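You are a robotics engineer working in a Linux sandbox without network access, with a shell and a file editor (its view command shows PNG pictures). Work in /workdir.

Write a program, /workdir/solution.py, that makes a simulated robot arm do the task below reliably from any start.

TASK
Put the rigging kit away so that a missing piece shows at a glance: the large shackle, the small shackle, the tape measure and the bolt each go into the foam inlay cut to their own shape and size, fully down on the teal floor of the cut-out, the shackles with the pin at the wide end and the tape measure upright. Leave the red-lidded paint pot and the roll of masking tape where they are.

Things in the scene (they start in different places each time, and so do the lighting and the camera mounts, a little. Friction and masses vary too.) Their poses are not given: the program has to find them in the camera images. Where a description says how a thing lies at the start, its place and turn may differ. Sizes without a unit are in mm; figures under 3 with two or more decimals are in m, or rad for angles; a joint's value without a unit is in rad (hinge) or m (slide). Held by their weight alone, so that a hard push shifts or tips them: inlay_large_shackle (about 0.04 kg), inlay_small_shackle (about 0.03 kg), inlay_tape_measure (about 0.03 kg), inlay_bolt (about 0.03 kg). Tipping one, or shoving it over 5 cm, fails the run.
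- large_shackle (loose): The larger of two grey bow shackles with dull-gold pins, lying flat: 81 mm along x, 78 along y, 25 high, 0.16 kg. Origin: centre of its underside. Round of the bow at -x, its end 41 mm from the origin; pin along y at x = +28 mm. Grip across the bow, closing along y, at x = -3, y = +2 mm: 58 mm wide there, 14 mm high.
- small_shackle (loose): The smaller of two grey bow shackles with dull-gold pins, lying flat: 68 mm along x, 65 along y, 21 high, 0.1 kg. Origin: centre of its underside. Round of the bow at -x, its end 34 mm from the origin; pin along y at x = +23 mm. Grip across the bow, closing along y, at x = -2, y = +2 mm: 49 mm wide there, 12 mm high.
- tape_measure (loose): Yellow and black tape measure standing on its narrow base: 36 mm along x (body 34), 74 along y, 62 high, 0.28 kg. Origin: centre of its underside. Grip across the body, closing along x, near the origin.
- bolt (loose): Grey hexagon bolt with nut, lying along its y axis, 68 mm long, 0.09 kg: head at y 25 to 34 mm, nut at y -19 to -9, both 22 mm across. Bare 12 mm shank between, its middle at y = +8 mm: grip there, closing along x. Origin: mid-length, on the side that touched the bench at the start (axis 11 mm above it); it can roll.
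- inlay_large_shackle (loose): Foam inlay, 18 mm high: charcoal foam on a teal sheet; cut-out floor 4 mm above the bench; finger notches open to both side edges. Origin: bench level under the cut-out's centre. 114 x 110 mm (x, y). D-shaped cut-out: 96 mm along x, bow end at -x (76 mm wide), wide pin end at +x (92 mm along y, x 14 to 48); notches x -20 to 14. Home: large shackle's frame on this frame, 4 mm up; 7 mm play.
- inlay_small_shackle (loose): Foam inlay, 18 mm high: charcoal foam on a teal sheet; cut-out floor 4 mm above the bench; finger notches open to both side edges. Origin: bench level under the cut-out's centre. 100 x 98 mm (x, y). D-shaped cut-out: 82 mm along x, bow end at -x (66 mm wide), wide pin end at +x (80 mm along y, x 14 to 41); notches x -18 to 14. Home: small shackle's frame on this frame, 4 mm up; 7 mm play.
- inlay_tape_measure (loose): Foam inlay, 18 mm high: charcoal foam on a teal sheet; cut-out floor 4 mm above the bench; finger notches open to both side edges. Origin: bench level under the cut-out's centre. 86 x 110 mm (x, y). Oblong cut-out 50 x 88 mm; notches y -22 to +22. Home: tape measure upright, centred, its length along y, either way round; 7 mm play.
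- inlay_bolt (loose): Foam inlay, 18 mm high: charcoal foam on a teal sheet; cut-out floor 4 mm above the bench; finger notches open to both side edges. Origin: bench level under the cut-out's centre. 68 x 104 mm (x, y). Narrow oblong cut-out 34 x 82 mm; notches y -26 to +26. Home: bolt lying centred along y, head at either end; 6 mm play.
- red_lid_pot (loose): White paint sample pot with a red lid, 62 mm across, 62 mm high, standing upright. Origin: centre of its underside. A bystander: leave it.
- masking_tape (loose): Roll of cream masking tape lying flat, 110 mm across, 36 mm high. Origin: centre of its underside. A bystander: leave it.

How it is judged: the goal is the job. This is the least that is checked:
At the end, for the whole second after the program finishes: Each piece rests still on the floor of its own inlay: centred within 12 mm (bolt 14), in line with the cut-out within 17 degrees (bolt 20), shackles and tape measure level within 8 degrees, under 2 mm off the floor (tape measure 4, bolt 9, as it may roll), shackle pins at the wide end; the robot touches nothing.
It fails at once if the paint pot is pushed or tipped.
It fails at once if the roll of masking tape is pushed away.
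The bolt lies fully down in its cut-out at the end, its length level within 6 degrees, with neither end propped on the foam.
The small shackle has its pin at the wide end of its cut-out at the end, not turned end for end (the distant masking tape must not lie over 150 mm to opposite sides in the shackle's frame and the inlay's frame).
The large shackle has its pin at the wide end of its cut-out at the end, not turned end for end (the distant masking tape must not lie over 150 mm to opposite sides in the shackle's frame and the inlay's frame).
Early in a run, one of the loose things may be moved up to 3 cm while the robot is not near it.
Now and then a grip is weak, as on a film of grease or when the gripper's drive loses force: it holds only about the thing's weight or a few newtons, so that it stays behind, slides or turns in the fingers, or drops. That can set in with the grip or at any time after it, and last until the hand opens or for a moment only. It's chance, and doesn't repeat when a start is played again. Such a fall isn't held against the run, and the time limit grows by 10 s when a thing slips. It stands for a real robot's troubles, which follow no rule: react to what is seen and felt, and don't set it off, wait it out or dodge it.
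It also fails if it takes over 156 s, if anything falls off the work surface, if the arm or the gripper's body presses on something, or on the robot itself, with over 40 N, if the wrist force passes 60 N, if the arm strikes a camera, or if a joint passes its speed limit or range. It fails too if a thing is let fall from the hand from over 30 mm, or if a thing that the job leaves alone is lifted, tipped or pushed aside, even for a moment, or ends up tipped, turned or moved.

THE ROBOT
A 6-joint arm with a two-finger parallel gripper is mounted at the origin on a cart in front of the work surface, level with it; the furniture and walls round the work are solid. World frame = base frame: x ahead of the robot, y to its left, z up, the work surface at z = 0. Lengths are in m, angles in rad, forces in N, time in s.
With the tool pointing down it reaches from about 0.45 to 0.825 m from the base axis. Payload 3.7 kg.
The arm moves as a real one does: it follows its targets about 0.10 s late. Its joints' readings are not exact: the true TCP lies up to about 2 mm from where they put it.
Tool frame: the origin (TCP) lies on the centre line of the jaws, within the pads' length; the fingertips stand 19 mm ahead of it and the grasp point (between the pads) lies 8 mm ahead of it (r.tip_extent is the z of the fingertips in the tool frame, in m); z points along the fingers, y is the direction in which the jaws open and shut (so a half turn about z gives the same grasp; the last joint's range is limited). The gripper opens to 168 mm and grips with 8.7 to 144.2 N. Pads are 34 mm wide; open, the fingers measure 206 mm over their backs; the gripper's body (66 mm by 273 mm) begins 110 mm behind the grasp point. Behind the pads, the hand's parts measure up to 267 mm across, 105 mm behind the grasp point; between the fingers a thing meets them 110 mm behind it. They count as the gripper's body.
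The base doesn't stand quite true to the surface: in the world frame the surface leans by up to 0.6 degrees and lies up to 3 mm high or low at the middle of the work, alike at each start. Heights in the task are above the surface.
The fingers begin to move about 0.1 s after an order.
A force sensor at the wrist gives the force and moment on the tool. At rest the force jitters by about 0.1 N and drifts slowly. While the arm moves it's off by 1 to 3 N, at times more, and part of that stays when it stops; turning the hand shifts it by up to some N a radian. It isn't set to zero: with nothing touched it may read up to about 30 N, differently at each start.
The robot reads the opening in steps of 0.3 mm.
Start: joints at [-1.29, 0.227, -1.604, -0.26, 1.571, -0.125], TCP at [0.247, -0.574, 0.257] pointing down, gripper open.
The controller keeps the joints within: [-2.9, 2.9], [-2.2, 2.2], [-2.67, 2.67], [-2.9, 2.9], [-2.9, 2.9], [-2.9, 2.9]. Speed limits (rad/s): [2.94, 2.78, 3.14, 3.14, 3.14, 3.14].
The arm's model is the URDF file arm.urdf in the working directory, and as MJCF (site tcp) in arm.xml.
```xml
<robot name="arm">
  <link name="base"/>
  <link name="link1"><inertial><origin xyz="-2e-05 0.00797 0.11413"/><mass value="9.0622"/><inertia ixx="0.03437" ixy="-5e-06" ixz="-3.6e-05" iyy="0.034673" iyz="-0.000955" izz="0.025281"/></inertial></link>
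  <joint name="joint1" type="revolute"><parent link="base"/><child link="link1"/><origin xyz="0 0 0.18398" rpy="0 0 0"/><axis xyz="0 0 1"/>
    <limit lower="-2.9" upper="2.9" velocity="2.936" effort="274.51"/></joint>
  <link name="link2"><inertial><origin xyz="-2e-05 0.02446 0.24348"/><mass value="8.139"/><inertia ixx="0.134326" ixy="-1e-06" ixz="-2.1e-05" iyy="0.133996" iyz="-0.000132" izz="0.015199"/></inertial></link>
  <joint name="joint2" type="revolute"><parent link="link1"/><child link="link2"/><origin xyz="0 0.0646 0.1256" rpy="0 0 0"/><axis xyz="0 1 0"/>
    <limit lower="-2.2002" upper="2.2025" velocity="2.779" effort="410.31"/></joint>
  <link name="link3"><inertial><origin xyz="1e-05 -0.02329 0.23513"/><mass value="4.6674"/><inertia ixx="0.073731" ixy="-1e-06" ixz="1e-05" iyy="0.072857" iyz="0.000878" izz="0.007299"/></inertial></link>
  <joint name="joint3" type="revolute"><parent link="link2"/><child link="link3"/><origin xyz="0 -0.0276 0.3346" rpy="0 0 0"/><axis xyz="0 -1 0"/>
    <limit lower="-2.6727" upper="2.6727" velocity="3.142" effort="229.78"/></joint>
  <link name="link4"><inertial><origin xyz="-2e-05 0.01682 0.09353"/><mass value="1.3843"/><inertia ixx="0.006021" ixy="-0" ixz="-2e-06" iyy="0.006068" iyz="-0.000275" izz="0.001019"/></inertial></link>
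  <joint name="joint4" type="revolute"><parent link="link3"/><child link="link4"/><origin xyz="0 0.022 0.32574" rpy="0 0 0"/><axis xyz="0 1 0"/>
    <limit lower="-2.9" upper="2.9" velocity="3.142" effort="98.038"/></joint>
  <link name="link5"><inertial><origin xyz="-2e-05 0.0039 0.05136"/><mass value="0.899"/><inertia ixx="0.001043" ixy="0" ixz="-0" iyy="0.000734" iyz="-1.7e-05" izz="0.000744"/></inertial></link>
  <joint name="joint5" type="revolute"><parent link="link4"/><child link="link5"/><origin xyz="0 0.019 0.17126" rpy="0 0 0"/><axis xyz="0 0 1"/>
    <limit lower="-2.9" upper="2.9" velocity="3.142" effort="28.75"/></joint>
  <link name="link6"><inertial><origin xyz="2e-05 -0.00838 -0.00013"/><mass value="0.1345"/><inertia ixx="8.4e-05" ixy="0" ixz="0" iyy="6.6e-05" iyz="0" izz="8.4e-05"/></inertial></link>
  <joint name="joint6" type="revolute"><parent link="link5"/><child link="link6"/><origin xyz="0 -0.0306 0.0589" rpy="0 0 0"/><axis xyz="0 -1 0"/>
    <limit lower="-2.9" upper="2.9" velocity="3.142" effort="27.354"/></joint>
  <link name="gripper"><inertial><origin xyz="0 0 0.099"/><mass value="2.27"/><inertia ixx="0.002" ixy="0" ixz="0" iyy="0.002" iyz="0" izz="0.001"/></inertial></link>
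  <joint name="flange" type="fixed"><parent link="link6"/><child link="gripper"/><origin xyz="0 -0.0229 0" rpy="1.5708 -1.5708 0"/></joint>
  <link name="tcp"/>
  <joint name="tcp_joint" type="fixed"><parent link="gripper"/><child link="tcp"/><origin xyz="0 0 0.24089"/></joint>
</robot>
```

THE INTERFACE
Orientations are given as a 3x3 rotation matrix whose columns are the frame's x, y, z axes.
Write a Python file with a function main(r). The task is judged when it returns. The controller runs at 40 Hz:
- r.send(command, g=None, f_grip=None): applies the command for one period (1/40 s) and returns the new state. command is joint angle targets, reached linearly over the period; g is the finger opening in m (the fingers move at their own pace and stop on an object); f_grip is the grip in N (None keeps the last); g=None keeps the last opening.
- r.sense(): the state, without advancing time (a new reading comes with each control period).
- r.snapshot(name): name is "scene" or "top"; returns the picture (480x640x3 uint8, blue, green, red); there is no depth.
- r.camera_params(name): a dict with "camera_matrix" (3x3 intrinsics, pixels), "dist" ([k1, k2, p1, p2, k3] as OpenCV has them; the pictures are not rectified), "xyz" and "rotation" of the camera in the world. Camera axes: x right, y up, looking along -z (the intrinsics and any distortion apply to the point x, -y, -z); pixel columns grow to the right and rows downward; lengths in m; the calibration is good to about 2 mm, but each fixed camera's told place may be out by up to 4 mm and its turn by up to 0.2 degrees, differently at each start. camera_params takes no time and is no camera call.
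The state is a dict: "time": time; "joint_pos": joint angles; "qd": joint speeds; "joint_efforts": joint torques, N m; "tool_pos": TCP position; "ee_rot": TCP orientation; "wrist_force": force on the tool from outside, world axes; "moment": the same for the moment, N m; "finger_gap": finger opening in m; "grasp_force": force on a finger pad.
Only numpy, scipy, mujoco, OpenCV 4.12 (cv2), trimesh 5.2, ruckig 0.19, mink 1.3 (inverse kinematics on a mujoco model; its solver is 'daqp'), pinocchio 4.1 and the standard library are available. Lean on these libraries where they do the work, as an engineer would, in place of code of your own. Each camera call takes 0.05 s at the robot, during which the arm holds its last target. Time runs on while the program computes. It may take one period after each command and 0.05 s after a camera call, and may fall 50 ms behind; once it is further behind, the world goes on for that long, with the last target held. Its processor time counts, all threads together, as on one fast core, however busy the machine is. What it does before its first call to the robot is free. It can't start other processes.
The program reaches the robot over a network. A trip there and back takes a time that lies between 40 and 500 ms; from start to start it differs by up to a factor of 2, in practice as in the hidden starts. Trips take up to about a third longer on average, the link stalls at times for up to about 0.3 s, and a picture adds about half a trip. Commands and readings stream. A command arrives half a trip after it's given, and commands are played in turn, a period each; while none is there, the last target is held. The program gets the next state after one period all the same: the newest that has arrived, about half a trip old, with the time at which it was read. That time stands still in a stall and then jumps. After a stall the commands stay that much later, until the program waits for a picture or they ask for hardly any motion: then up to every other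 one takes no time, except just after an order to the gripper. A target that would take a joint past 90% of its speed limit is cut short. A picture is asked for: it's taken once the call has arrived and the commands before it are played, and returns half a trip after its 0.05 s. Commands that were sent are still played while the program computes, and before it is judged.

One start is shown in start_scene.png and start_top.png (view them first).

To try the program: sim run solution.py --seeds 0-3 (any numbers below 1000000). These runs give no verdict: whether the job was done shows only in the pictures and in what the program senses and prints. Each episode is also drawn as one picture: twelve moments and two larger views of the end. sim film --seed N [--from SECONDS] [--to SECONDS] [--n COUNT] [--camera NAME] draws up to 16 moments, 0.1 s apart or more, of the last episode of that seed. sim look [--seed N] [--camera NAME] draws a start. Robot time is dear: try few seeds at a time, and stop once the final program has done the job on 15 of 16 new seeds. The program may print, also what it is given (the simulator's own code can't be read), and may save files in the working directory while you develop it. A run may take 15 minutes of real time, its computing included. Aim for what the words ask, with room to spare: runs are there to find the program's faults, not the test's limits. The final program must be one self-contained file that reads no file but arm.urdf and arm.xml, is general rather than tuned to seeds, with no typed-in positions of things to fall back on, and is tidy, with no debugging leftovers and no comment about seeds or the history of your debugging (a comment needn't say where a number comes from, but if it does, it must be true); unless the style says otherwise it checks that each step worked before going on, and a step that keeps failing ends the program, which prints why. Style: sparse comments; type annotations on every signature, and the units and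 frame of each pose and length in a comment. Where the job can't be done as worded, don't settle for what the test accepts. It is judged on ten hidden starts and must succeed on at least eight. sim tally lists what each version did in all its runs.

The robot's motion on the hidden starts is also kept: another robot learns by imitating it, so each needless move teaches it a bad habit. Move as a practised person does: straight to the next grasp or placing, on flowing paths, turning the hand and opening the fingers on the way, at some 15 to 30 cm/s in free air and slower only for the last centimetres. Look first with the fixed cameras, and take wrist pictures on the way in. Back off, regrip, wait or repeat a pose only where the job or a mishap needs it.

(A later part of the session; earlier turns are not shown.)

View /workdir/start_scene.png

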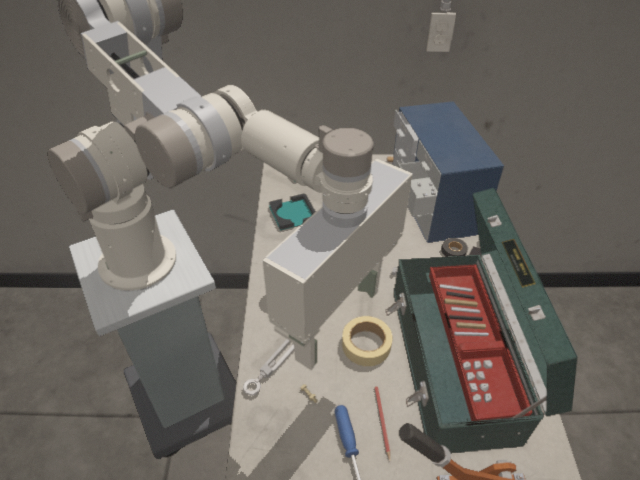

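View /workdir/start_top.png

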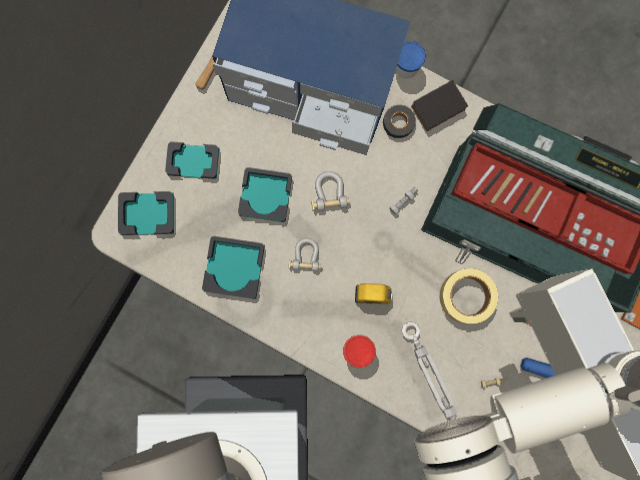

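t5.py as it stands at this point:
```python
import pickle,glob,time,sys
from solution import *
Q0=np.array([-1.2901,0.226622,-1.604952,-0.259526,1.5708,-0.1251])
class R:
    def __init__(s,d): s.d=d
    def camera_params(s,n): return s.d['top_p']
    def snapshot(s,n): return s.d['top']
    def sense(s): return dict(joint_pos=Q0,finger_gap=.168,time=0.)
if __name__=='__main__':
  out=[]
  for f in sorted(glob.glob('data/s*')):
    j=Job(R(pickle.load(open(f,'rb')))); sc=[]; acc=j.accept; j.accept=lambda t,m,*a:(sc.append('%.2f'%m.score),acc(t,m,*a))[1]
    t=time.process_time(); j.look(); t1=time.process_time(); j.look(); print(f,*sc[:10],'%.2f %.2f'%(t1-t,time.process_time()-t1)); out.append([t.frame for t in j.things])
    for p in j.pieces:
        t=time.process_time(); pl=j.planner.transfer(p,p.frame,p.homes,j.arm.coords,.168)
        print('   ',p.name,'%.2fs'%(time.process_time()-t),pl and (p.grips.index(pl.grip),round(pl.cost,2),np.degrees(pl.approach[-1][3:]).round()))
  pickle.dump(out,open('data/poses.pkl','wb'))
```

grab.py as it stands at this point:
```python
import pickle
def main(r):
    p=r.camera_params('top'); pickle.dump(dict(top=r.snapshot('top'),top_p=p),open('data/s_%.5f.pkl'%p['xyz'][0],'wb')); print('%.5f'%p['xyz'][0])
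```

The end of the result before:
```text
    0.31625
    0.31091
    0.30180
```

```bash
cd /workdir && cat > t15.py <<'E'
from t5 import *
for i,k in (('0.31625',0),('0.31091',0),('0.30180',1),('0.33756',0)):
    j=Job(R(pickle.load(open(f'data/s_{i}.pkl','rb')))); j.look(); p=j.pieces[k]
    for o in j.pieces:
        if o is not p: o.frame=o.homes()[0]
    print(i,p.name,p.frame[:2,3].round(3),round(np.degrees(yaw_of(p.frame))),'inlay',p.inlay.frame[:2,3].round(3),round(np.degrees(yaw_of(p.inlay.frame))))
    j.planner.room=.006; obs=j.planner.obstacles(p)
    for c,g,t in j.planner.picks(p,p.frame,obs):
        hold=np.linalg.inv(p.frame)@t; pl=j.planner.places(p,g,hold,p.homes(),obs)
        T=p.homes()[0]@hold; T[2,3]+=.014
        s='  cost %.1f grip %d yaw %.0f pick %s places %d  clr %.3f'%(c,p.grips.index(g),g.yaw,np.degrees(hand_coords(t)[3:]).round(),len(pl),clearances(T[None],hand_boxes(g.opening),FURNITURE)[0])
        if pl:
            for co in windings(t,(0,np.pi)): s+=' | %d reach %d carry %d'%(np.degrees(co[3]),j.kinematics.reach(co) is not None,j.planner.carry(p,p.frame,g,co,p.homes(),obs) is not None)+str([(round(np.degrees(w[3])),j.kinematics.reach(w) is not None) for w in windings(pl[0][1]@pose(yaw=0 if abs(wrap(co[3]-hand_coords(t)[3]))<1 else np.pi),(0,))])
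        print(s)
E
OMP_NUM_THREADS=1 python t15.py
```

```text
0.31625 large shackle [ 0.585 -0.307] 165 inlay [ 0.648 -0.096] 2
  cost 0.7 grip 9 yaw 41 pick [-154.    0.   -0.] places 0  clr -0.043
  cost 0.7 grip 8 yaw 51 pick [-144.    8.   -0.] places 0  clr -0.057
  cost 0.8 grip 8 yaw 51 pick [-144.    0.   -0.] places 0  clr -0.047
  cost 0.9 grip 9 yaw 41 pick [-154.    6.   -0.] places 0  clr -0.054
  cost 1.0 grip 8 yaw 51 pick [-144.   16.   -0.] places 0  clr -0.065
  cost 1.0 grip 7 yaw 60 pick [-135.    6.   -0.] places 0  clr -0.050
  cost 1.9 grip 3 yaw 0 pick [165.  32.  -0.] places 0  clr -0.110
  cost 2.2 grip 3 yaw 0 pick [165.  44.  -0.] places 0  clr -0.139
  cost 2.7 grip 3 yaw 0 pick [165.  20.  -0.] places 0  clr -0.073
0.31091 large shackle [ 0.619 -0.319] 176 inlay [0.692 0.058] -8
  cost 1.0 grip 8 yaw 51 pick [-133.   16.   -0.] places 0  clr -0.030
  cost 1.3 grip 8 yaw 51 pick [-133.   28.   -0.] places 0  clr -0.053
  cost 1.7 grip 8 yaw 51 pick [-133.    8.   -0.] places 0  clr -0.030
  cost 1.9 grip 9 yaw 41 pick [-143.    6.   -0.] places 0  clr -0.034
0.30180 small shackle [ 0.584 -0.242] 137 inlay [ 0.641 -0.101] -7
  cost 0.5 grip 9 yaw 51 pick [-172.    0.   -0.] places 0  clr -0.036
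  cost 0.7 grip 10 yaw 41 pick [178.   0.  -0.] places 0  clr -0.028
  cost 0.7 grip 9 yaw 51 pick [-172.    8.   -0.] places 0  clr -0.048
  cost 0.9 grip 10 yaw 41 pick [178.   6.  -0.] places 0  clr -0.042
  cost 1.0 grip 9 yaw 51 pick [-172.   16.   -0.] places 0  clr -0.059
  cost 1.2 grip 3 yaw 0 pick [137.  10.  -0.] places 0  clr -0.033
  cost 1.3 grip 2 yaw 8 pick [145.  20.  -0.] places 0  clr -0.040
  cost 1.3 grip 9 yaw 51 pick [-172.   28.   -0.] places 0  clr -0.082
  cost 1.4 grip 0 yaw 0 pick [137.  32.  -0.] places 0  clr -0.055
  cost 1.5 grip 8 yaw 60 pick [-163.    6.   -0.] places 0  clr -0.045
  cost 1.5 grip 3 yaw 0 pick [137.   0.  -0.] places 1  clr -0.017 | -43 reach 1 carry 0[]
  cost 1.5 grip 3 yaw 0 pick [137.  20.   0.] places 0  clr -0.048
  cost 1.5 grip 10 yaw 41 pick [178.  -6.  -0.] places 0  clr -0.030
  cost 1.7 grip 1 yaw -8 pick [129.  32.  -0.] places 0  clr -0.040
  cost 1.7 grip 2 yaw 8 pick [145.  32.  -0.] places 0  clr -0.066
  cost 1.7 grip 0 yaw 0 pick [137.  20.   0.] places 1  clr -0.025 | -43 reach 1 carry 0[]
  cost 1.9 grip 3 yaw 0 pick [137.  32.  -0.] places 0  clr -0.087
  cost 1.9 grip 2 yaw 8 pick [145.  10.  -0.] places 1  clr -0.020 | -35 reach 1 carry 0[(-181, False)]
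  cost 2.2 grip 3 yaw 0 pick [137.  44.  -0.] places 0  clr -0.126
  cost 2.6 grip 0 yaw 0 pick [137.  32.   3.] places 0  clr -0.057
  cost 2.6 grip 0 yaw 0 pick [137.  32.  -3.] places 0  clr -0.053
  cost 2.6 grip 0 yaw 0 pick [137.  20.  -3.] places 1  clr -0.022 | -43 reach 1 carry 0[]
  cost 3.4 grip 0 yaw 0 pick [137.  20.   3.] places 1  clr -0.025 | -43 reach 1 carry 0[]
0.33756 large shackle [ 0.612 -0.247] 151 inlay [ 0.452 -0.025] -6
  cost 1.1 grip 3 yaw 0 pick [151.   0.  -0.] places 1  clr 0.025 | -29 reach 1 carry 0[]
  cost 1.2 grip 3 yaw 0 pick [151.  10.  -0.] places 1  clr 0.025 | -29 reach 1 carry 0[]
  cost 1.3 grip 2 yaw 8 pick [159.  20.  -0.] places 1  clr 0.025 | -21 reach 1 carry 0[]
  cost 1.4 grip 8 yaw 51 pick [-158.   28.   -0.] places 1  clr 0.025 | -158 reach 1 carry 0[(45, True)] | 21 reach 1 carry 0[(-135, True)]
  cost 1.4 grip 0 yaw 0 pick [151.  32.  -0.] places 1  clr 0.025 | -29 reach 1 carry 0[]
  cost 1.5 grip 3 yaw 0 pick [151.  20.  -0.] places 1  clr 0.025 | -29 reach 1 carry 0[]
  cost 1.7 grip 1 yaw -8 pick [143.  32.  -0.] places 1  clr 0.025 | -37 reach 1 carry 0[]
  cost 1.7 grip 2 yaw 8 pick [159.  32.  -0.] places 1  clr 0.025 | -21 reach 1 carry 0[]
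  cost 1.9 grip 3 yaw 0 pick [151.  32.  -0.] places 1  clr 0.025 | -29 reach 1 carry 0[]
  cost 2.1 grip 0 yaw 0 pick [151.  20.  -0.] places 1  clr 0.025 | -29 reach 1 carry 0[]
  cost 2.2 grip 3 yaw 0 pick [151.  44.  -0.] places 1  clr 0.019 | -29 reach 0 carry 0[]
  cost 2.6 grip 0 yaw 0 pick [151.  32.   3.] places 1  clr 0.025 | -29 reach 1 carry 0[]
  cost 2.6 grip 0 yaw 0 pick [151.  32.  -3.] places 1  clr 0.025 | -29 reach 1 carry 0[]
```

```bash
cd /workdir && sim run solution.py --seeds 108-113 | grep -v drawn | cut -c1-200
```

```text
seed 108: ran (42.61 s, 3.38 s of it while the program computed)
  peaks (forces smoothed over 0.04 s; joint_speed as a share of its limit): {'wrist_N': 6.73, 'joint_speed': 0.57}
  printed:
    the tape measure slipped out of the fingers
    the tape measure slipped out of the fingers
    all four pieces are in their inlays
seed 109: ran (43.88 s, 2.17 s of it while the program computed)
  peaks (forces smoothed over 0.04 s; joint_speed as a share of its limit): {'wrist_N': 6.82, 'joint_speed': 0.8}
  printed:
    the large shackle slipped out of the fingers
    all four pieces are in their inlays
seed 110: ran (33.63 s, 2.52 s of it while the program computed)
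  peaks (forces smoothed over 0.04 s; joint_speed as a share of its limit): {'wrist_N': 6.24, 'joint_speed': 0.7}
  printed:
    all four pieces are in their inlays
seed 111: ran (33.57 s, 1.12 s of it while the program computed)
  peaks (forces smoothed over 0.04 s; joint_speed as a share of its limit): {'wrist_N': 6.09, 'joint_speed': 0.73}
  printed:
    all four pieces are in their inlays
seed 112: ran (37.12 s, 2.09 s of it while the program computed)
  peaks (forces smoothed over 0.04 s; joint_speed as a share of its limit): {'wrist_N': 5.66, 'joint_speed': 0.75}
  printed:
    all four pieces are in their inlays
seed 113: ran (30.07 s, 1.31 s of it while the program computed)
  peaks (forces smoothed over 0.04 s; joint_speed as a share of its limit): {'wrist_N': 6.27, 'joint_speed': 0.76}
  printed:
    stopped: the hand has no room to move the bolt
6 run
```

```bash
cd /workdir && ls -t pics | head -6; sim film --seed 113 --n 16 --camera top; sim film --seed 108 --n 16 --camera top
```

```text
film_82_113.png
film_82_112.png
film_82_111.png
film_82_110.png
film_82_109.png
film_82_108.png
picture: /workdir/pics/part_11_113.png
picture: /workdir/pics/part_12_108.png
```

View /workdir/pics/film_82_113.png

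View /workdir/pics/part_11_113.png

View /workdir/pics/part_12_108.png

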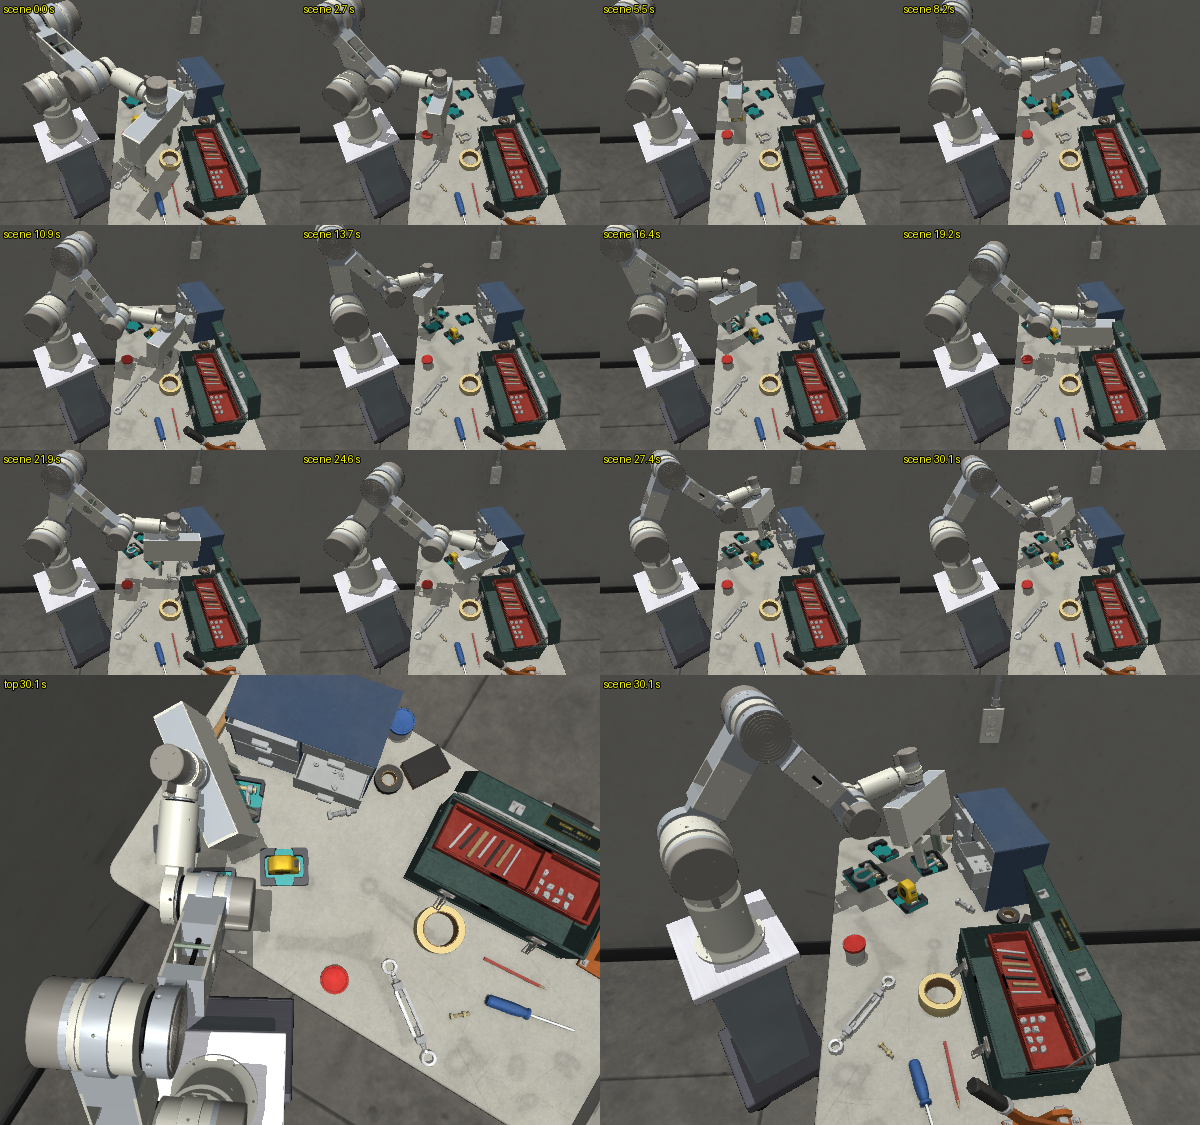

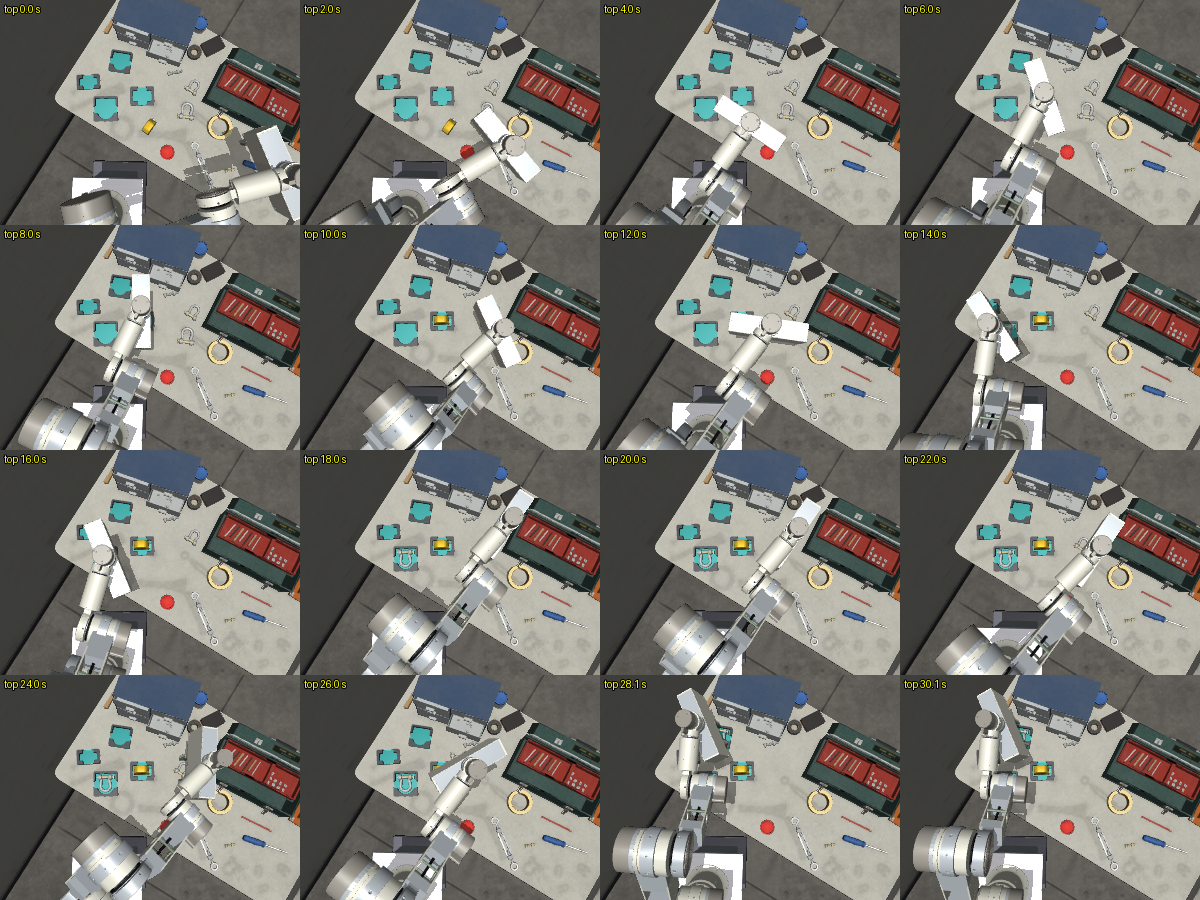

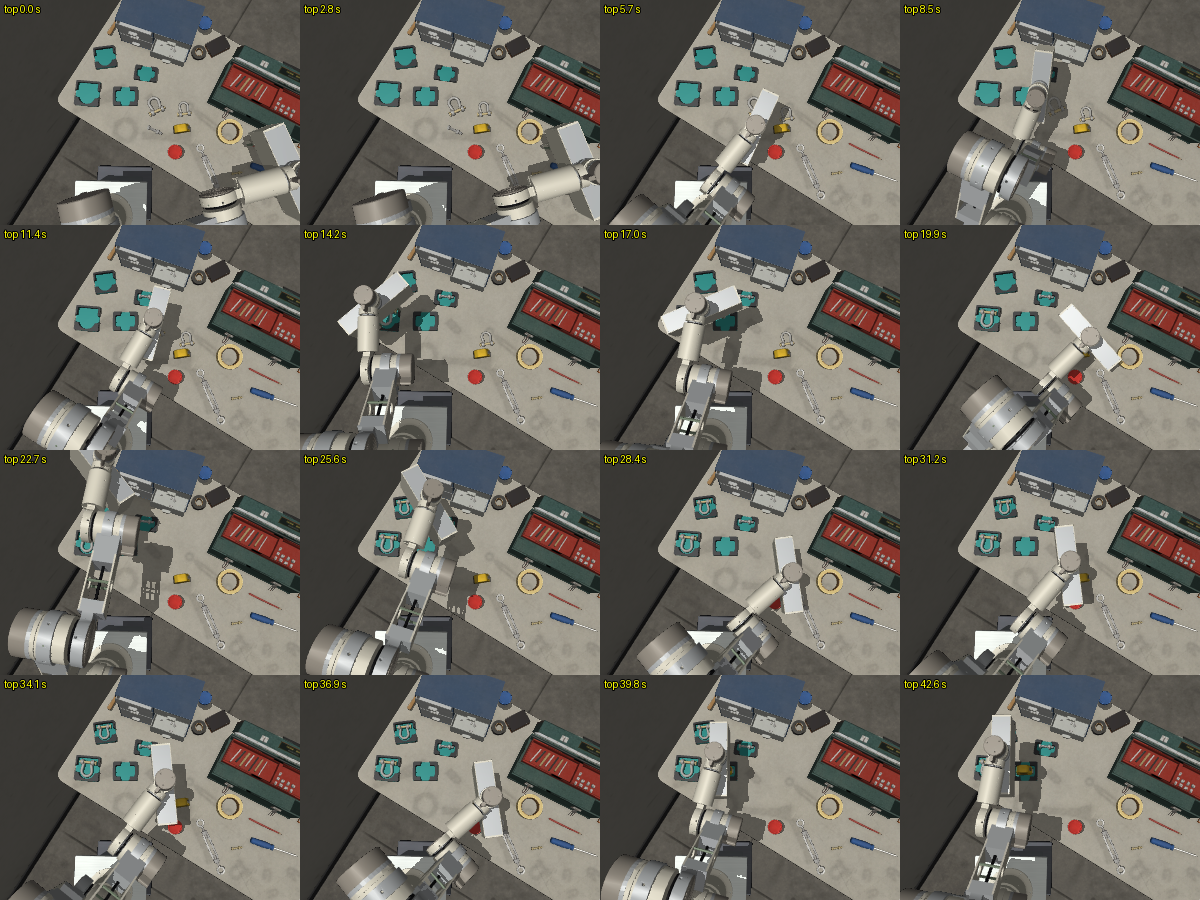

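```bash
cd /workdir && sim run grab.py --seeds 113 | grep '^    '; ls -t data/s_* | head -1; cat > t16.py <<'E'
from t5 import *
import os
f=max(glob.glob('data/s_*'),key=os.path.getmtime); d=pickle.load(open(f,'rb'))
j=Job(R(d)); j.look(); p=j.pieces[3]; print(p.frame[:2,3].round(3),np.degrees(yaw_of(p.frame)), 'in cabinet frame',(np.linalg.inv(pose((0.789, -0.026, 0), np.radians(-17.8)))@p.frame)[:2,3].round(3))
for skew in (0,10,-10):
  for pitch in (36,44,50,56,62,68):
    out=[]
    for sg in (1,-1):
      for roll in (0,4,-4):
        g=Grip((0,0,12),skew,68,4,1.2,(sg*pitch,),(roll,)); t=p.frame@g.tools; t=raised(t,.004-lowest(t,g.fingers))
        c=clearances(t,hand_boxes(g.opening),FURNITURE)[0]
        if c>-.03: out.append((sg,roll,round(c*1e3),[j.kinematics.reach(w) is not None for w in windings(t[0],(0,np.pi))],round(lowest(t,np.vstack([b.corners() for b in hand_boxes(g.opening)[2:]]))[0]*1e3)))
    print(skew,pitch,out)
im=cv2.resize(d['top'],None,fx=5,fy=5,interpolation=2)
for b in FURNITURE[1:6]:
    c=((j.camera.pixels(b.corners())+.5)*5).astype(int)
    for a in range(8):
        for k in (1,2,4):
            if not a&k: cv2.line(im,tuple(c[a].tolist()),tuple(c[a|k].tolist()),(0,0,255),1)
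cv2.imwrite('pics/a.png',im[20*5:190*5,220*5:450*5])
E
OMP_NUM_THREADS=1 python t16.py
```

View /workdir/pics/a.png

```text
    0.34428
data/s_0.34428.pkl
[ 0.642 -0.294] 13.710988376321167 in cabinet frame [-0.058 -0.3  ]
0 36 [(-1, 0, -5, [True, True], 88), (-1, 4, -9, [True, True], 86), (-1, -4, 6, [True, True], 86)]
0 44 [(-1, 0, -21, [True, True], 76), (-1, 4, -26, [True, True], 75), (-1, -4, -11, [False, False], 75)]
0 50 [(-1, -4, -25, [False, False], 65)]
0 56 []
0 62 []
0 68 []
10 36 [(-1, 0, -3, [True, True], 88), (-1, 4, -5, [True, True], 86), (-1, -4, 3, [True, True], 86)]
10 44 [(-1, 0, -20, [True, True], 76), (-1, 4, -24, [True, True], 75), (-1, -4, -12, [True, True], 75)]
10 50 [(-1, -4, -28, [False, False], 65)]
10 56 []
10 62 []
10 68 []
-10 36 [(-1, 0, -3, [True, True], 88), (-1, 4, -9, [True, True], 86), (-1, -4, 8, [True, True], 86)]
-10 44 [(-1, 0, -16, [False, False], 76), (-1, 4, -24, [True, True], 75), (-1, -4, -5, [False, False], 75)]
-10 50 [(-1, 0, -20, [False, False], 66), (-1, -4, -9, [False, False], 65)]
-10 56 [(-1, 0, -20, [False, False], 56), (-1, -4, -9, [False, False], 54)]
-10 62 [(-1, 0, -20, [False, False], 44), (-1, -4, -10, [False, False], 43)]
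-10 68 [(-1, 0, -20, [False, False], 33), (-1, -4, -10, [False, False], 32)]
```

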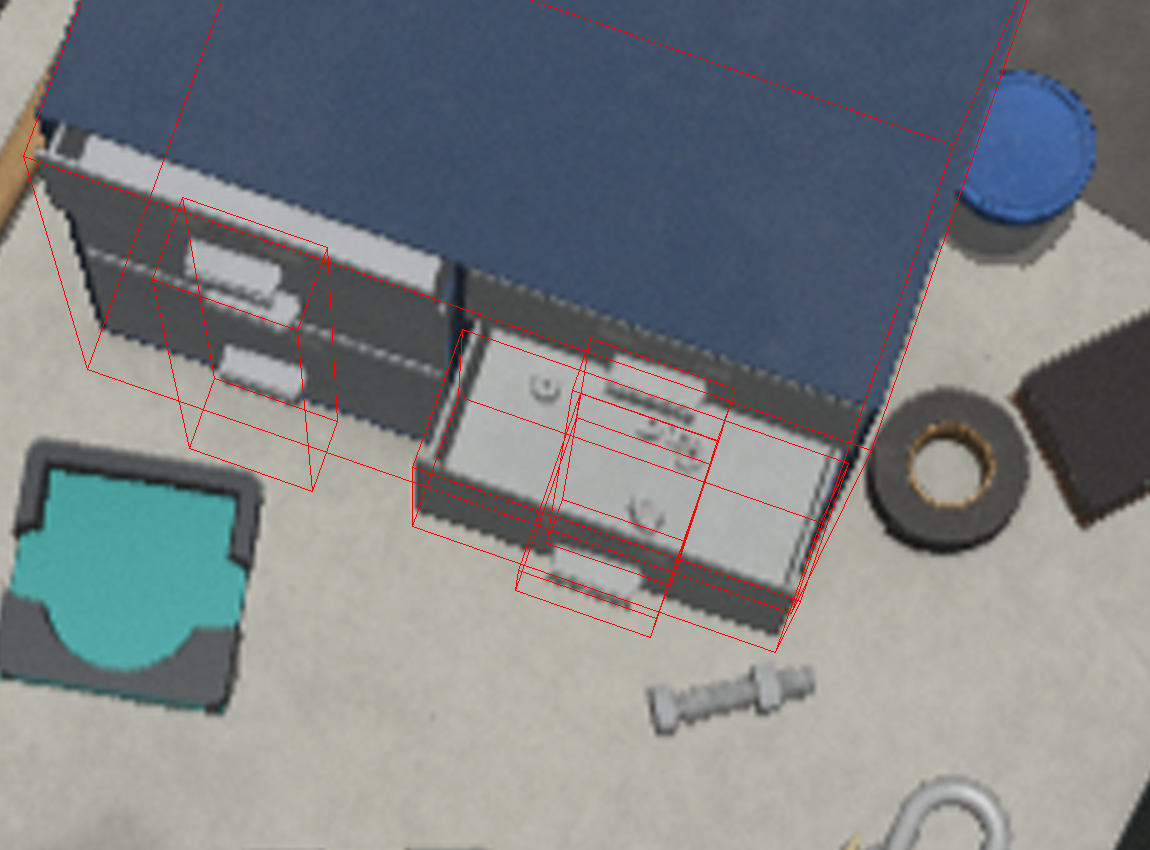

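```bash
cd /workdir && time sim look --seed 500 --camera top; ls -t pics . | head -8; python -c "
import cv2,glob,os
f=max(glob.glob('pics/*')+glob.glob('*.png'),key=os.path.getmtime); print(f,cv2.imread(f).shape)"
```

```text
picture: /workdir/pics/look_4.png
pics:
look_4.png
a.png
part_12_108.png
part_11_113.png
film_82_113.png
film_82_112.png
film_82_111.png
pics/look_4.png (480, 640, 3)

real	0m2.029s
user	0m0.019s
sys	0m0.005s
```

```bash
cd /workdir && mkdir -p looks; for s in $(seq 500 599); do f=$(sim look --seed $s --camera top | awk '{print $2}'); mv $f looks/$s.png; done; cat > t17.py <<'E'
from t5 import *
ref=pickle.load(open('data/s_0.32013.pkl','rb')); cam=Camera(ref['top_p'])
sift=cv2.SIFT_create(contrastThreshold=.01)
poly=np.array([(0.48,0.24,0),(0.62,-0.15,0),(0.68,-.3,0),(.70,-.45,0),(.5,-.39,0),(.25,-.85,0),(.1,-.8,0),(.05,-.62,0)])
mask=np.zeros((480,640),np.uint8); cv2.fillPoly(mask,[cam.pixels(poly).astype(np.int32)],255); mask=cv2.dilate(mask,np.ones((25,25)))
refs=[]
for f in sorted(glob.glob('data/s*'))[:10]:
    d=pickle.load(open(f,'rb')); c=Camera(d['top_p']); k,de=sift.detectAndCompute(cv2.cvtColor(d['top'],6),None)
    refs.append((d,c,k,de))
# triangulate fixed features between the reference views, then PnP
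W=[];D=[]
def ray(c,pt):
    u=cv2.undistortPoints(np.array([[pt]],float),c.matrix,np.array([c.k1,0,0,0]))[0,0]; v=c.rotation@np.array([u[0],-u[1],-1]); return v/np.linalg.norm(v)
for d,c,k,de in refs:
    for kp,e in zip(k,de):
        v=ray(c,kp.pt); p=c.xyz-v*c.xyz[2]/v[2]; px=cam.pixels(p).astype(int)
        if 0<=px[0]<640 and 0<=px[1]<480 and mask[px[1],px[0]]: W.append(p); D.append(e)
W=np.array(W); D=np.array(D); bf=cv2.BFMatcher(); out={}
j0=Job(R(ref))
for f in sorted(glob.glob('looks/*.png')):
    im=cv2.imread(f); k,de=sift.detectAndCompute(cv2.cvtColor(im,6),cv2.dilate(mask,np.ones((25,25))))
    m=[x for x in bf.match(de,D) if np.linalg.norm(cam.pixels(W[x.trainIdx])-k[x.queryIdx].pt)<35]
    src=np.float32([k[x.queryIdx].pt for x in m]); dst=np.float32([cam.pixels(W[x.trainIdx]) for x in m])
    H,inl=cv2.findHomography(src,dst,cv2.RANSAC,1.5,maxIters=20000)
    w=cv2.warpPerspective(im,H,(640,480)); 
    j=Job(R(dict(top=w,top_p=ref['top_p']))); j.recalibrate=lambda *a:None; j.look()
    if all(t.frame is not None for t in j.things): out[f]=[t.frame for t in j.things]
    else: print(f,inl.sum(),[t.name for t in j.things if t.frame is None])
pickle.dump(out,open('data/poses2.pkl','wb')); print(len(out))
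E
OMP_NUM_THREADS=1 python t17.py
```

```text
looks/519.png 40 ['small shackle']
looks/521.png 65 ['small shackle']
looks/544.png 40 ['small shackle']
looks/559.png 79 ['small shackle']
96
```

```bash
cd /workdir && cat > t18.py <<'E'
from t5 import *
import collections
P=pickle.load(open('data/poses2.pkl','rb')); j=Job(R(pickle.load(open(sorted(glob.glob('data/s*'))[0],'rb'))))
rng=np.random.default_rng(int(sys.argv[1])); C=collections.Counter(); start=j.arm.coords.copy(); TT=[]
for name,F in P.items():
    F=[f.copy() for f in F]
    if int(sys.argv[1]):
        k=rng.choice([0,1,2,3,6,7,8,9]); an=rng.random()*6.28; F[k][:2,3]+=rng.uniform(.014,.03)*np.array([np.cos(an),np.sin(an)])
    for t,f in zip(j.things,F): t.frame=on_bench(*f[:2,3],yaw_of(f)); t.seen=1e9; t.attempts=0
    if any(clearances(t.frame[None],[t.bounds],j.planner.obstacles(t))[0]<.0 for t in j.things[:4]+j.pieces): continue
    j.settled=np.inf; j.arm.coords=start; j.arm.opening=.168; left=list(j.pieces); C['n']+=1
    try:
        while left:
            t=time.process_time(); pl=j.choose(left); p=pl.piece; path=pl.approach; j.settled=-1; TT.append(time.process_time()-t)
            c=j.planner.carry(p,p.frame,pl.grip,pl.approach[-1],pl.targets(),j.planner.obstacles(p))[1]
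            for x in np.vstack([path,c])[::10]:
                if j.kinematics.reach(x) is None: C['pathreach']+=1; break
            hold=np.linalg.inv(tool_frames(pl.approach[-1])[0])@p.frame; f=tool_frames(c[-1])[0]@hold; old=p.frame
            p.frame=on_bench(*f[:2,3],yaw_of(f)); j.arm.coords=c[-1]; j.arm.opening=pl.grip.opening
            if p.is_home(): left.remove(p)
            else: C['restage']+=1; print(name,'restage',p.name,old[:2,3].round(3),round(np.degrees(yaw_of(old))),p.inlay.frame[:2,3].round(3),round(np.degrees(yaw_of(p.inlay.frame))),round(TT[-1],2))
    except Failure as e:
        C['fail']+=1; print(name,e,[(p.frame[:2,3].round(3),round(np.degrees(yaw_of(p.frame))),p.inlay.frame[:2,3].round(3),round(np.degrees(yaw_of(p.inlay.frame))),len(j.planner.picks(p,p.frame,j.planner.obstacles(p)))) for p in left],round(time.process_time()-t,1))
print(sorted(C.items(),key=str),np.percentile(TT,[50,90,99]).round(2))
E
export OMP_NUM_THREADS=1; for i in 0 1 2; do python t18.py $i > data/o$i.txt & done; wait; cat data/o0.txt; grep -hv restage\  data/o[12].txt; python - <<'E'
import cv2,numpy as np
cv2.imwrite('/workdir/pics/a.png',np.hstack([cv2.resize(cv2.imread(f'/workdir/looks/{s}.png')[100:360,270:500],None,fx=2,fy=2,interpolation=2) for s in (519,521,544,559)]))
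E
```

View /workdir/pics/a.png

```text
looks/500.png the hand has no room to move the bolt [(array([ 0.613, -0.316]), -12, array([ 0.578, -0.099]), -3, 0)] 0.0
looks/501.png restage large shackle [ 0.57  -0.196] 158 [0.691 0.065] -5 0.52
looks/532.png restage bolt [ 0.63  -0.332] 49 [0.512 0.096] -5 0.82
looks/537.png the hand has no room to move the bolt [(array([ 0.607, -0.272]), 35, array([0.448, 0.04 ]), 3, 6)] 87.1
looks/539.png restage large shackle [ 0.535 -0.219] 153 [0.69 0.07] -3 0.54
looks/540.png the hand has no room to move the bolt [(array([ 0.622, -0.233]), 38, array([0.658, 0.076]), 173, 2)] 28.9
looks/552.png restage small shackle [ 0.614 -0.322] 145 [ 0.64  -0.093] 0 0.31
looks/552.png the hand has no room to move the bolt [(array([ 0.628, -0.209]), 31, array([0.667, 0.079]), 0, 0)] 0.0
looks/564.png restage bolt [ 0.612 -0.274] 28 [0.528 0.135] 0 0.46
looks/565.png restage bolt [ 0.629 -0.302] 24 [0.546 0.117] 7 0.4
looks/568.png restage tape measure [ 0.515 -0.309] 47 [ 0.642 -0.075] 7 0.08
looks/572.png restage large shackle [ 0.626 -0.303] 164 [ 0.68  -0.063] -8 0.41
looks/581.png restage large shackle [ 0.607 -0.291] 161 [ 0.648 -0.082] 5 0.43
looks/582.png restage small shackle [ 0.6   -0.309] 167 [ 0.644 -0.068] 8 0.43
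looks/584.png the hand has no room to move the bolt [(array([ 0.629, -0.318]), -13, array([ 0.641, -0.102]), 7, 0)] 0.0
looks/590.png the hand has no room to move the bolt [(array([ 0.607, -0.268]), 43, array([0.568, 0.142]), 5, 4)] 56.4
[('fail', 6), ('n', 96), ('restage', 10)] [0.04 0.21 0.59]
looks/500.png the hand has no room to move the bolt [(array([ 0.613, -0.316]), -12, array([ 0.593, -0.104]), -3, 0)] 0.0
looks/529.png the hand has no room to move the small shackle [(array([ 0.616, -0.297]), 166, array([ 0.448, -0.051]), 3, 4)] 56.4
looks/537.png the hand has no room to move the bolt [(array([ 0.607, -0.272]), 35, array([0.448, 0.04 ]), 3, 6)] 86.3
looks/540.png the hand has no room to move the bolt [(array([ 0.622, -0.233]), 38, array([0.658, 0.076]), 173, 2)] 28.8
looks/552.png the hand has no room to move the bolt [(array([ 0.628, -0.209]), 31, array([0.667, 0.079]), 0, 0)] 0.0
looks/565.png the hand has no room to move the bolt [(array([ 0.638, -0.315]), 24, array([0.546, 0.117]), 7, 1)] 14.5
looks/584.png the hand has no room to move the bolt [(array([ 0.629, -0.318]), -13, array([ 0.641, -0.102]), 7, 0)] 0.0
looks/590.png the hand has no room to move the bolt [(array([ 0.607, -0.268]), 43, array([0.568, 0.142]), 5, 4)] 57.0
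[('fail', 8), ('n', 94), ('restage', 8)] [0.04 0.2  0.58]
looks/500.png the hand has no room to move the bolt [(array([ 0.613, -0.316]), -12, array([ 0.578, -0.099]), -3, 0)] 0.0
looks/511.png the hand has no room to move the bolt [(array([ 0.607, -0.28 ]), 48, array([0.653, 0.087]), 2, 6)] 80.8
looks/537.png the hand has no room to move the bolt [(array([ 0.607, -0.272]), 35, array([0.448, 0.04 ]), 3, 6)] 86.8
looks/540.png the hand has no room to move the bolt [(array([ 0.608, -0.235]), 38, array([0.658, 0.076]), 173, 3)] 37.9
looks/552.png the hand has no room to move the bolt [(array([ 0.628, -0.209]), 31, array([0.667, 0.079]), 0, 0)] 0.0
looks/571.png the hand has no room to move the bolt [(array([ 0.622, -0.375]), 34, array([ 0.678, -0.107]), 173, 0)] 0.0
looks/584.png the hand has no room to move the bolt [(array([ 0.629, -0.318]), -13, array([ 0.641, -0.102]), 7, 0)] 0.0
looks/590.png the hand has no room to move the bolt [(array([ 0.607, -0.268]), 43, array([0.568, 0.142]), 5, 4)] 57.4
[('fail', 8), ('n', 95), ('restage', 8)] [0.04 0.22 0.59]
```

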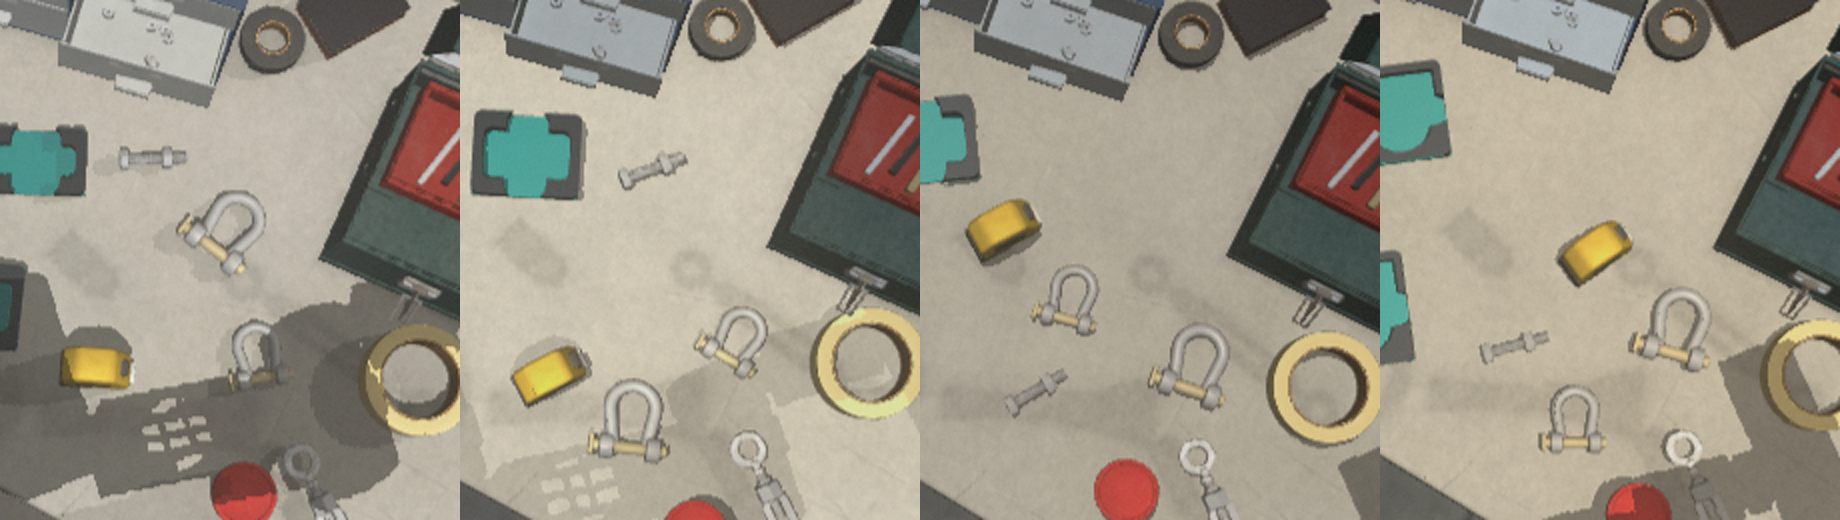

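```bash
cd /workdir && sed -e "s#sorted(glob.glob('looks/\*.png'))#['looks/%d.png'%s for s in (519,521,544,559)]#" -e "s#j.recalibrate=lambda \*a:None;#j.recalibrate=lambda *a:None; acc=j.accept; j.accept=lambda t,m,*a:(print('   ',t.name,m.frame[:2,3].round(3),round(np.degrees(yaw_of(m.frame))),'%.2f %.2f'%(m.score,m.visible)),acc(t,m,*a))[1]; cv2.imwrite(f.replace('looks/','data/w'),w);#" -e "s#pickle.dump(out.*##" t17.py > t19.py; OMP_NUM_THREADS=1 python t19.py
```

```text
    large shackle inlay [0.67  0.026] -1 0.94 1.00
    small shackle inlay [0.508 0.113] -10 0.96 1.00
    tape measure inlay [ 0.473 -0.061] 172 0.93 1.00
    bolt inlay [ 0.617 -0.133] -3 0.94 1.00
    masking tape [ 0.38 -0.51] 21 0.99 0.75
    paint pot [ 0.275 -0.328] -78 0.57 1.00
    large shackle [ 0.543 -0.329] 140 0.93 1.00
    small shackle [ 0.806 -0.585] 84 1.00 0.00
    tape measure [ 0.403 -0.19 ] -6 0.92 1.00
    bolt [ 0.617 -0.253] 0 0.94 1.00
    paint pot [ 0.274 -0.328] -80 0.57 1.00
    small shackle [ 0.806 -0.585] 84 1.00 0.00
looks/519.png 40 ['small shackle']
    large shackle inlay [0.596 0.119] -10 0.93 1.00
    small shackle inlay [ 0.625 -0.039] -9 0.93 1.00
    tape measure inlay [ 0.611 -0.175] -4 0.95 1.00
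    bolt inlay [ 0.424 -0.01 ] 11 0.94 1.00
    masking tape [ 0.388 -0.513] 24 0.97 0.67
    paint pot [ 0.227 -0.328] 109 0.87 1.00
    large shackle [ 0.339 -0.272] 172 0.89 1.00
    small shackle [ 0.205 -0.183] -127 0.65 0.43
    tape measure [ 0.386 -0.193] 25 0.94 1.00
    bolt [ 0.594 -0.303] 20 0.95 1.00
    small shackle [ 0.205 -0.183] -127 0.65 0.43
looks/521.png 65 ['small shackle']
    large shackle inlay [0.631 0.06 ] -3 0.94 1.00
    small shackle inlay [0.505 0.132] -11 0.95 1.00
    tape measure inlay [ 0.612 -0.111] 6 0.92 1.00
    bolt inlay [ 0.469 -0.032] 3 0.93 1.00
    masking tape [ 0.375 -0.516] 23 0.98 0.76
    paint pot [ 0.271 -0.313] 112 0.84 1.00
    large shackle [ 0.399 -0.387] 162 0.85 1.00
    small shackle [ 0.204 -0.183] -127 0.69 0.42
    tape measure [ 0.527 -0.194] 28 0.93 1.00
    bolt [ 0.253 -0.135] 148 0.76 0.61
    small shackle [ 0.204 -0.183] -127 0.79 0.41
looks/544.png 40 ['small shackle']
    large shackle inlay [ 0.435 -0.054] 9 0.97 1.00
    small shackle inlay [ 0.641 -0.094] 9 0.95 1.00
    tape measure inlay [0.559 0.073] 173 0.94 1.00
    bolt inlay [0.671 0.091] -2 0.92 1.00
    masking tape [ 0.382 -0.518] 24 0.99 0.69
    paint pot [ 0.243 -0.334] 116 0.71 1.00
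    large shackle [ 0.429 -0.38 ] 165 0.86 1.00
    small shackle [ 0.206 -0.183] -126 0.64 0.44
    tape measure [ 0.502 -0.298] 36 0.94 1.00
    bolt [ 0.254 -0.135] -29 0.76 0.66
    small shackle [ 0.206 -0.183] -126 0.75 0.44
looks/559.png 79 ['small shackle']
```

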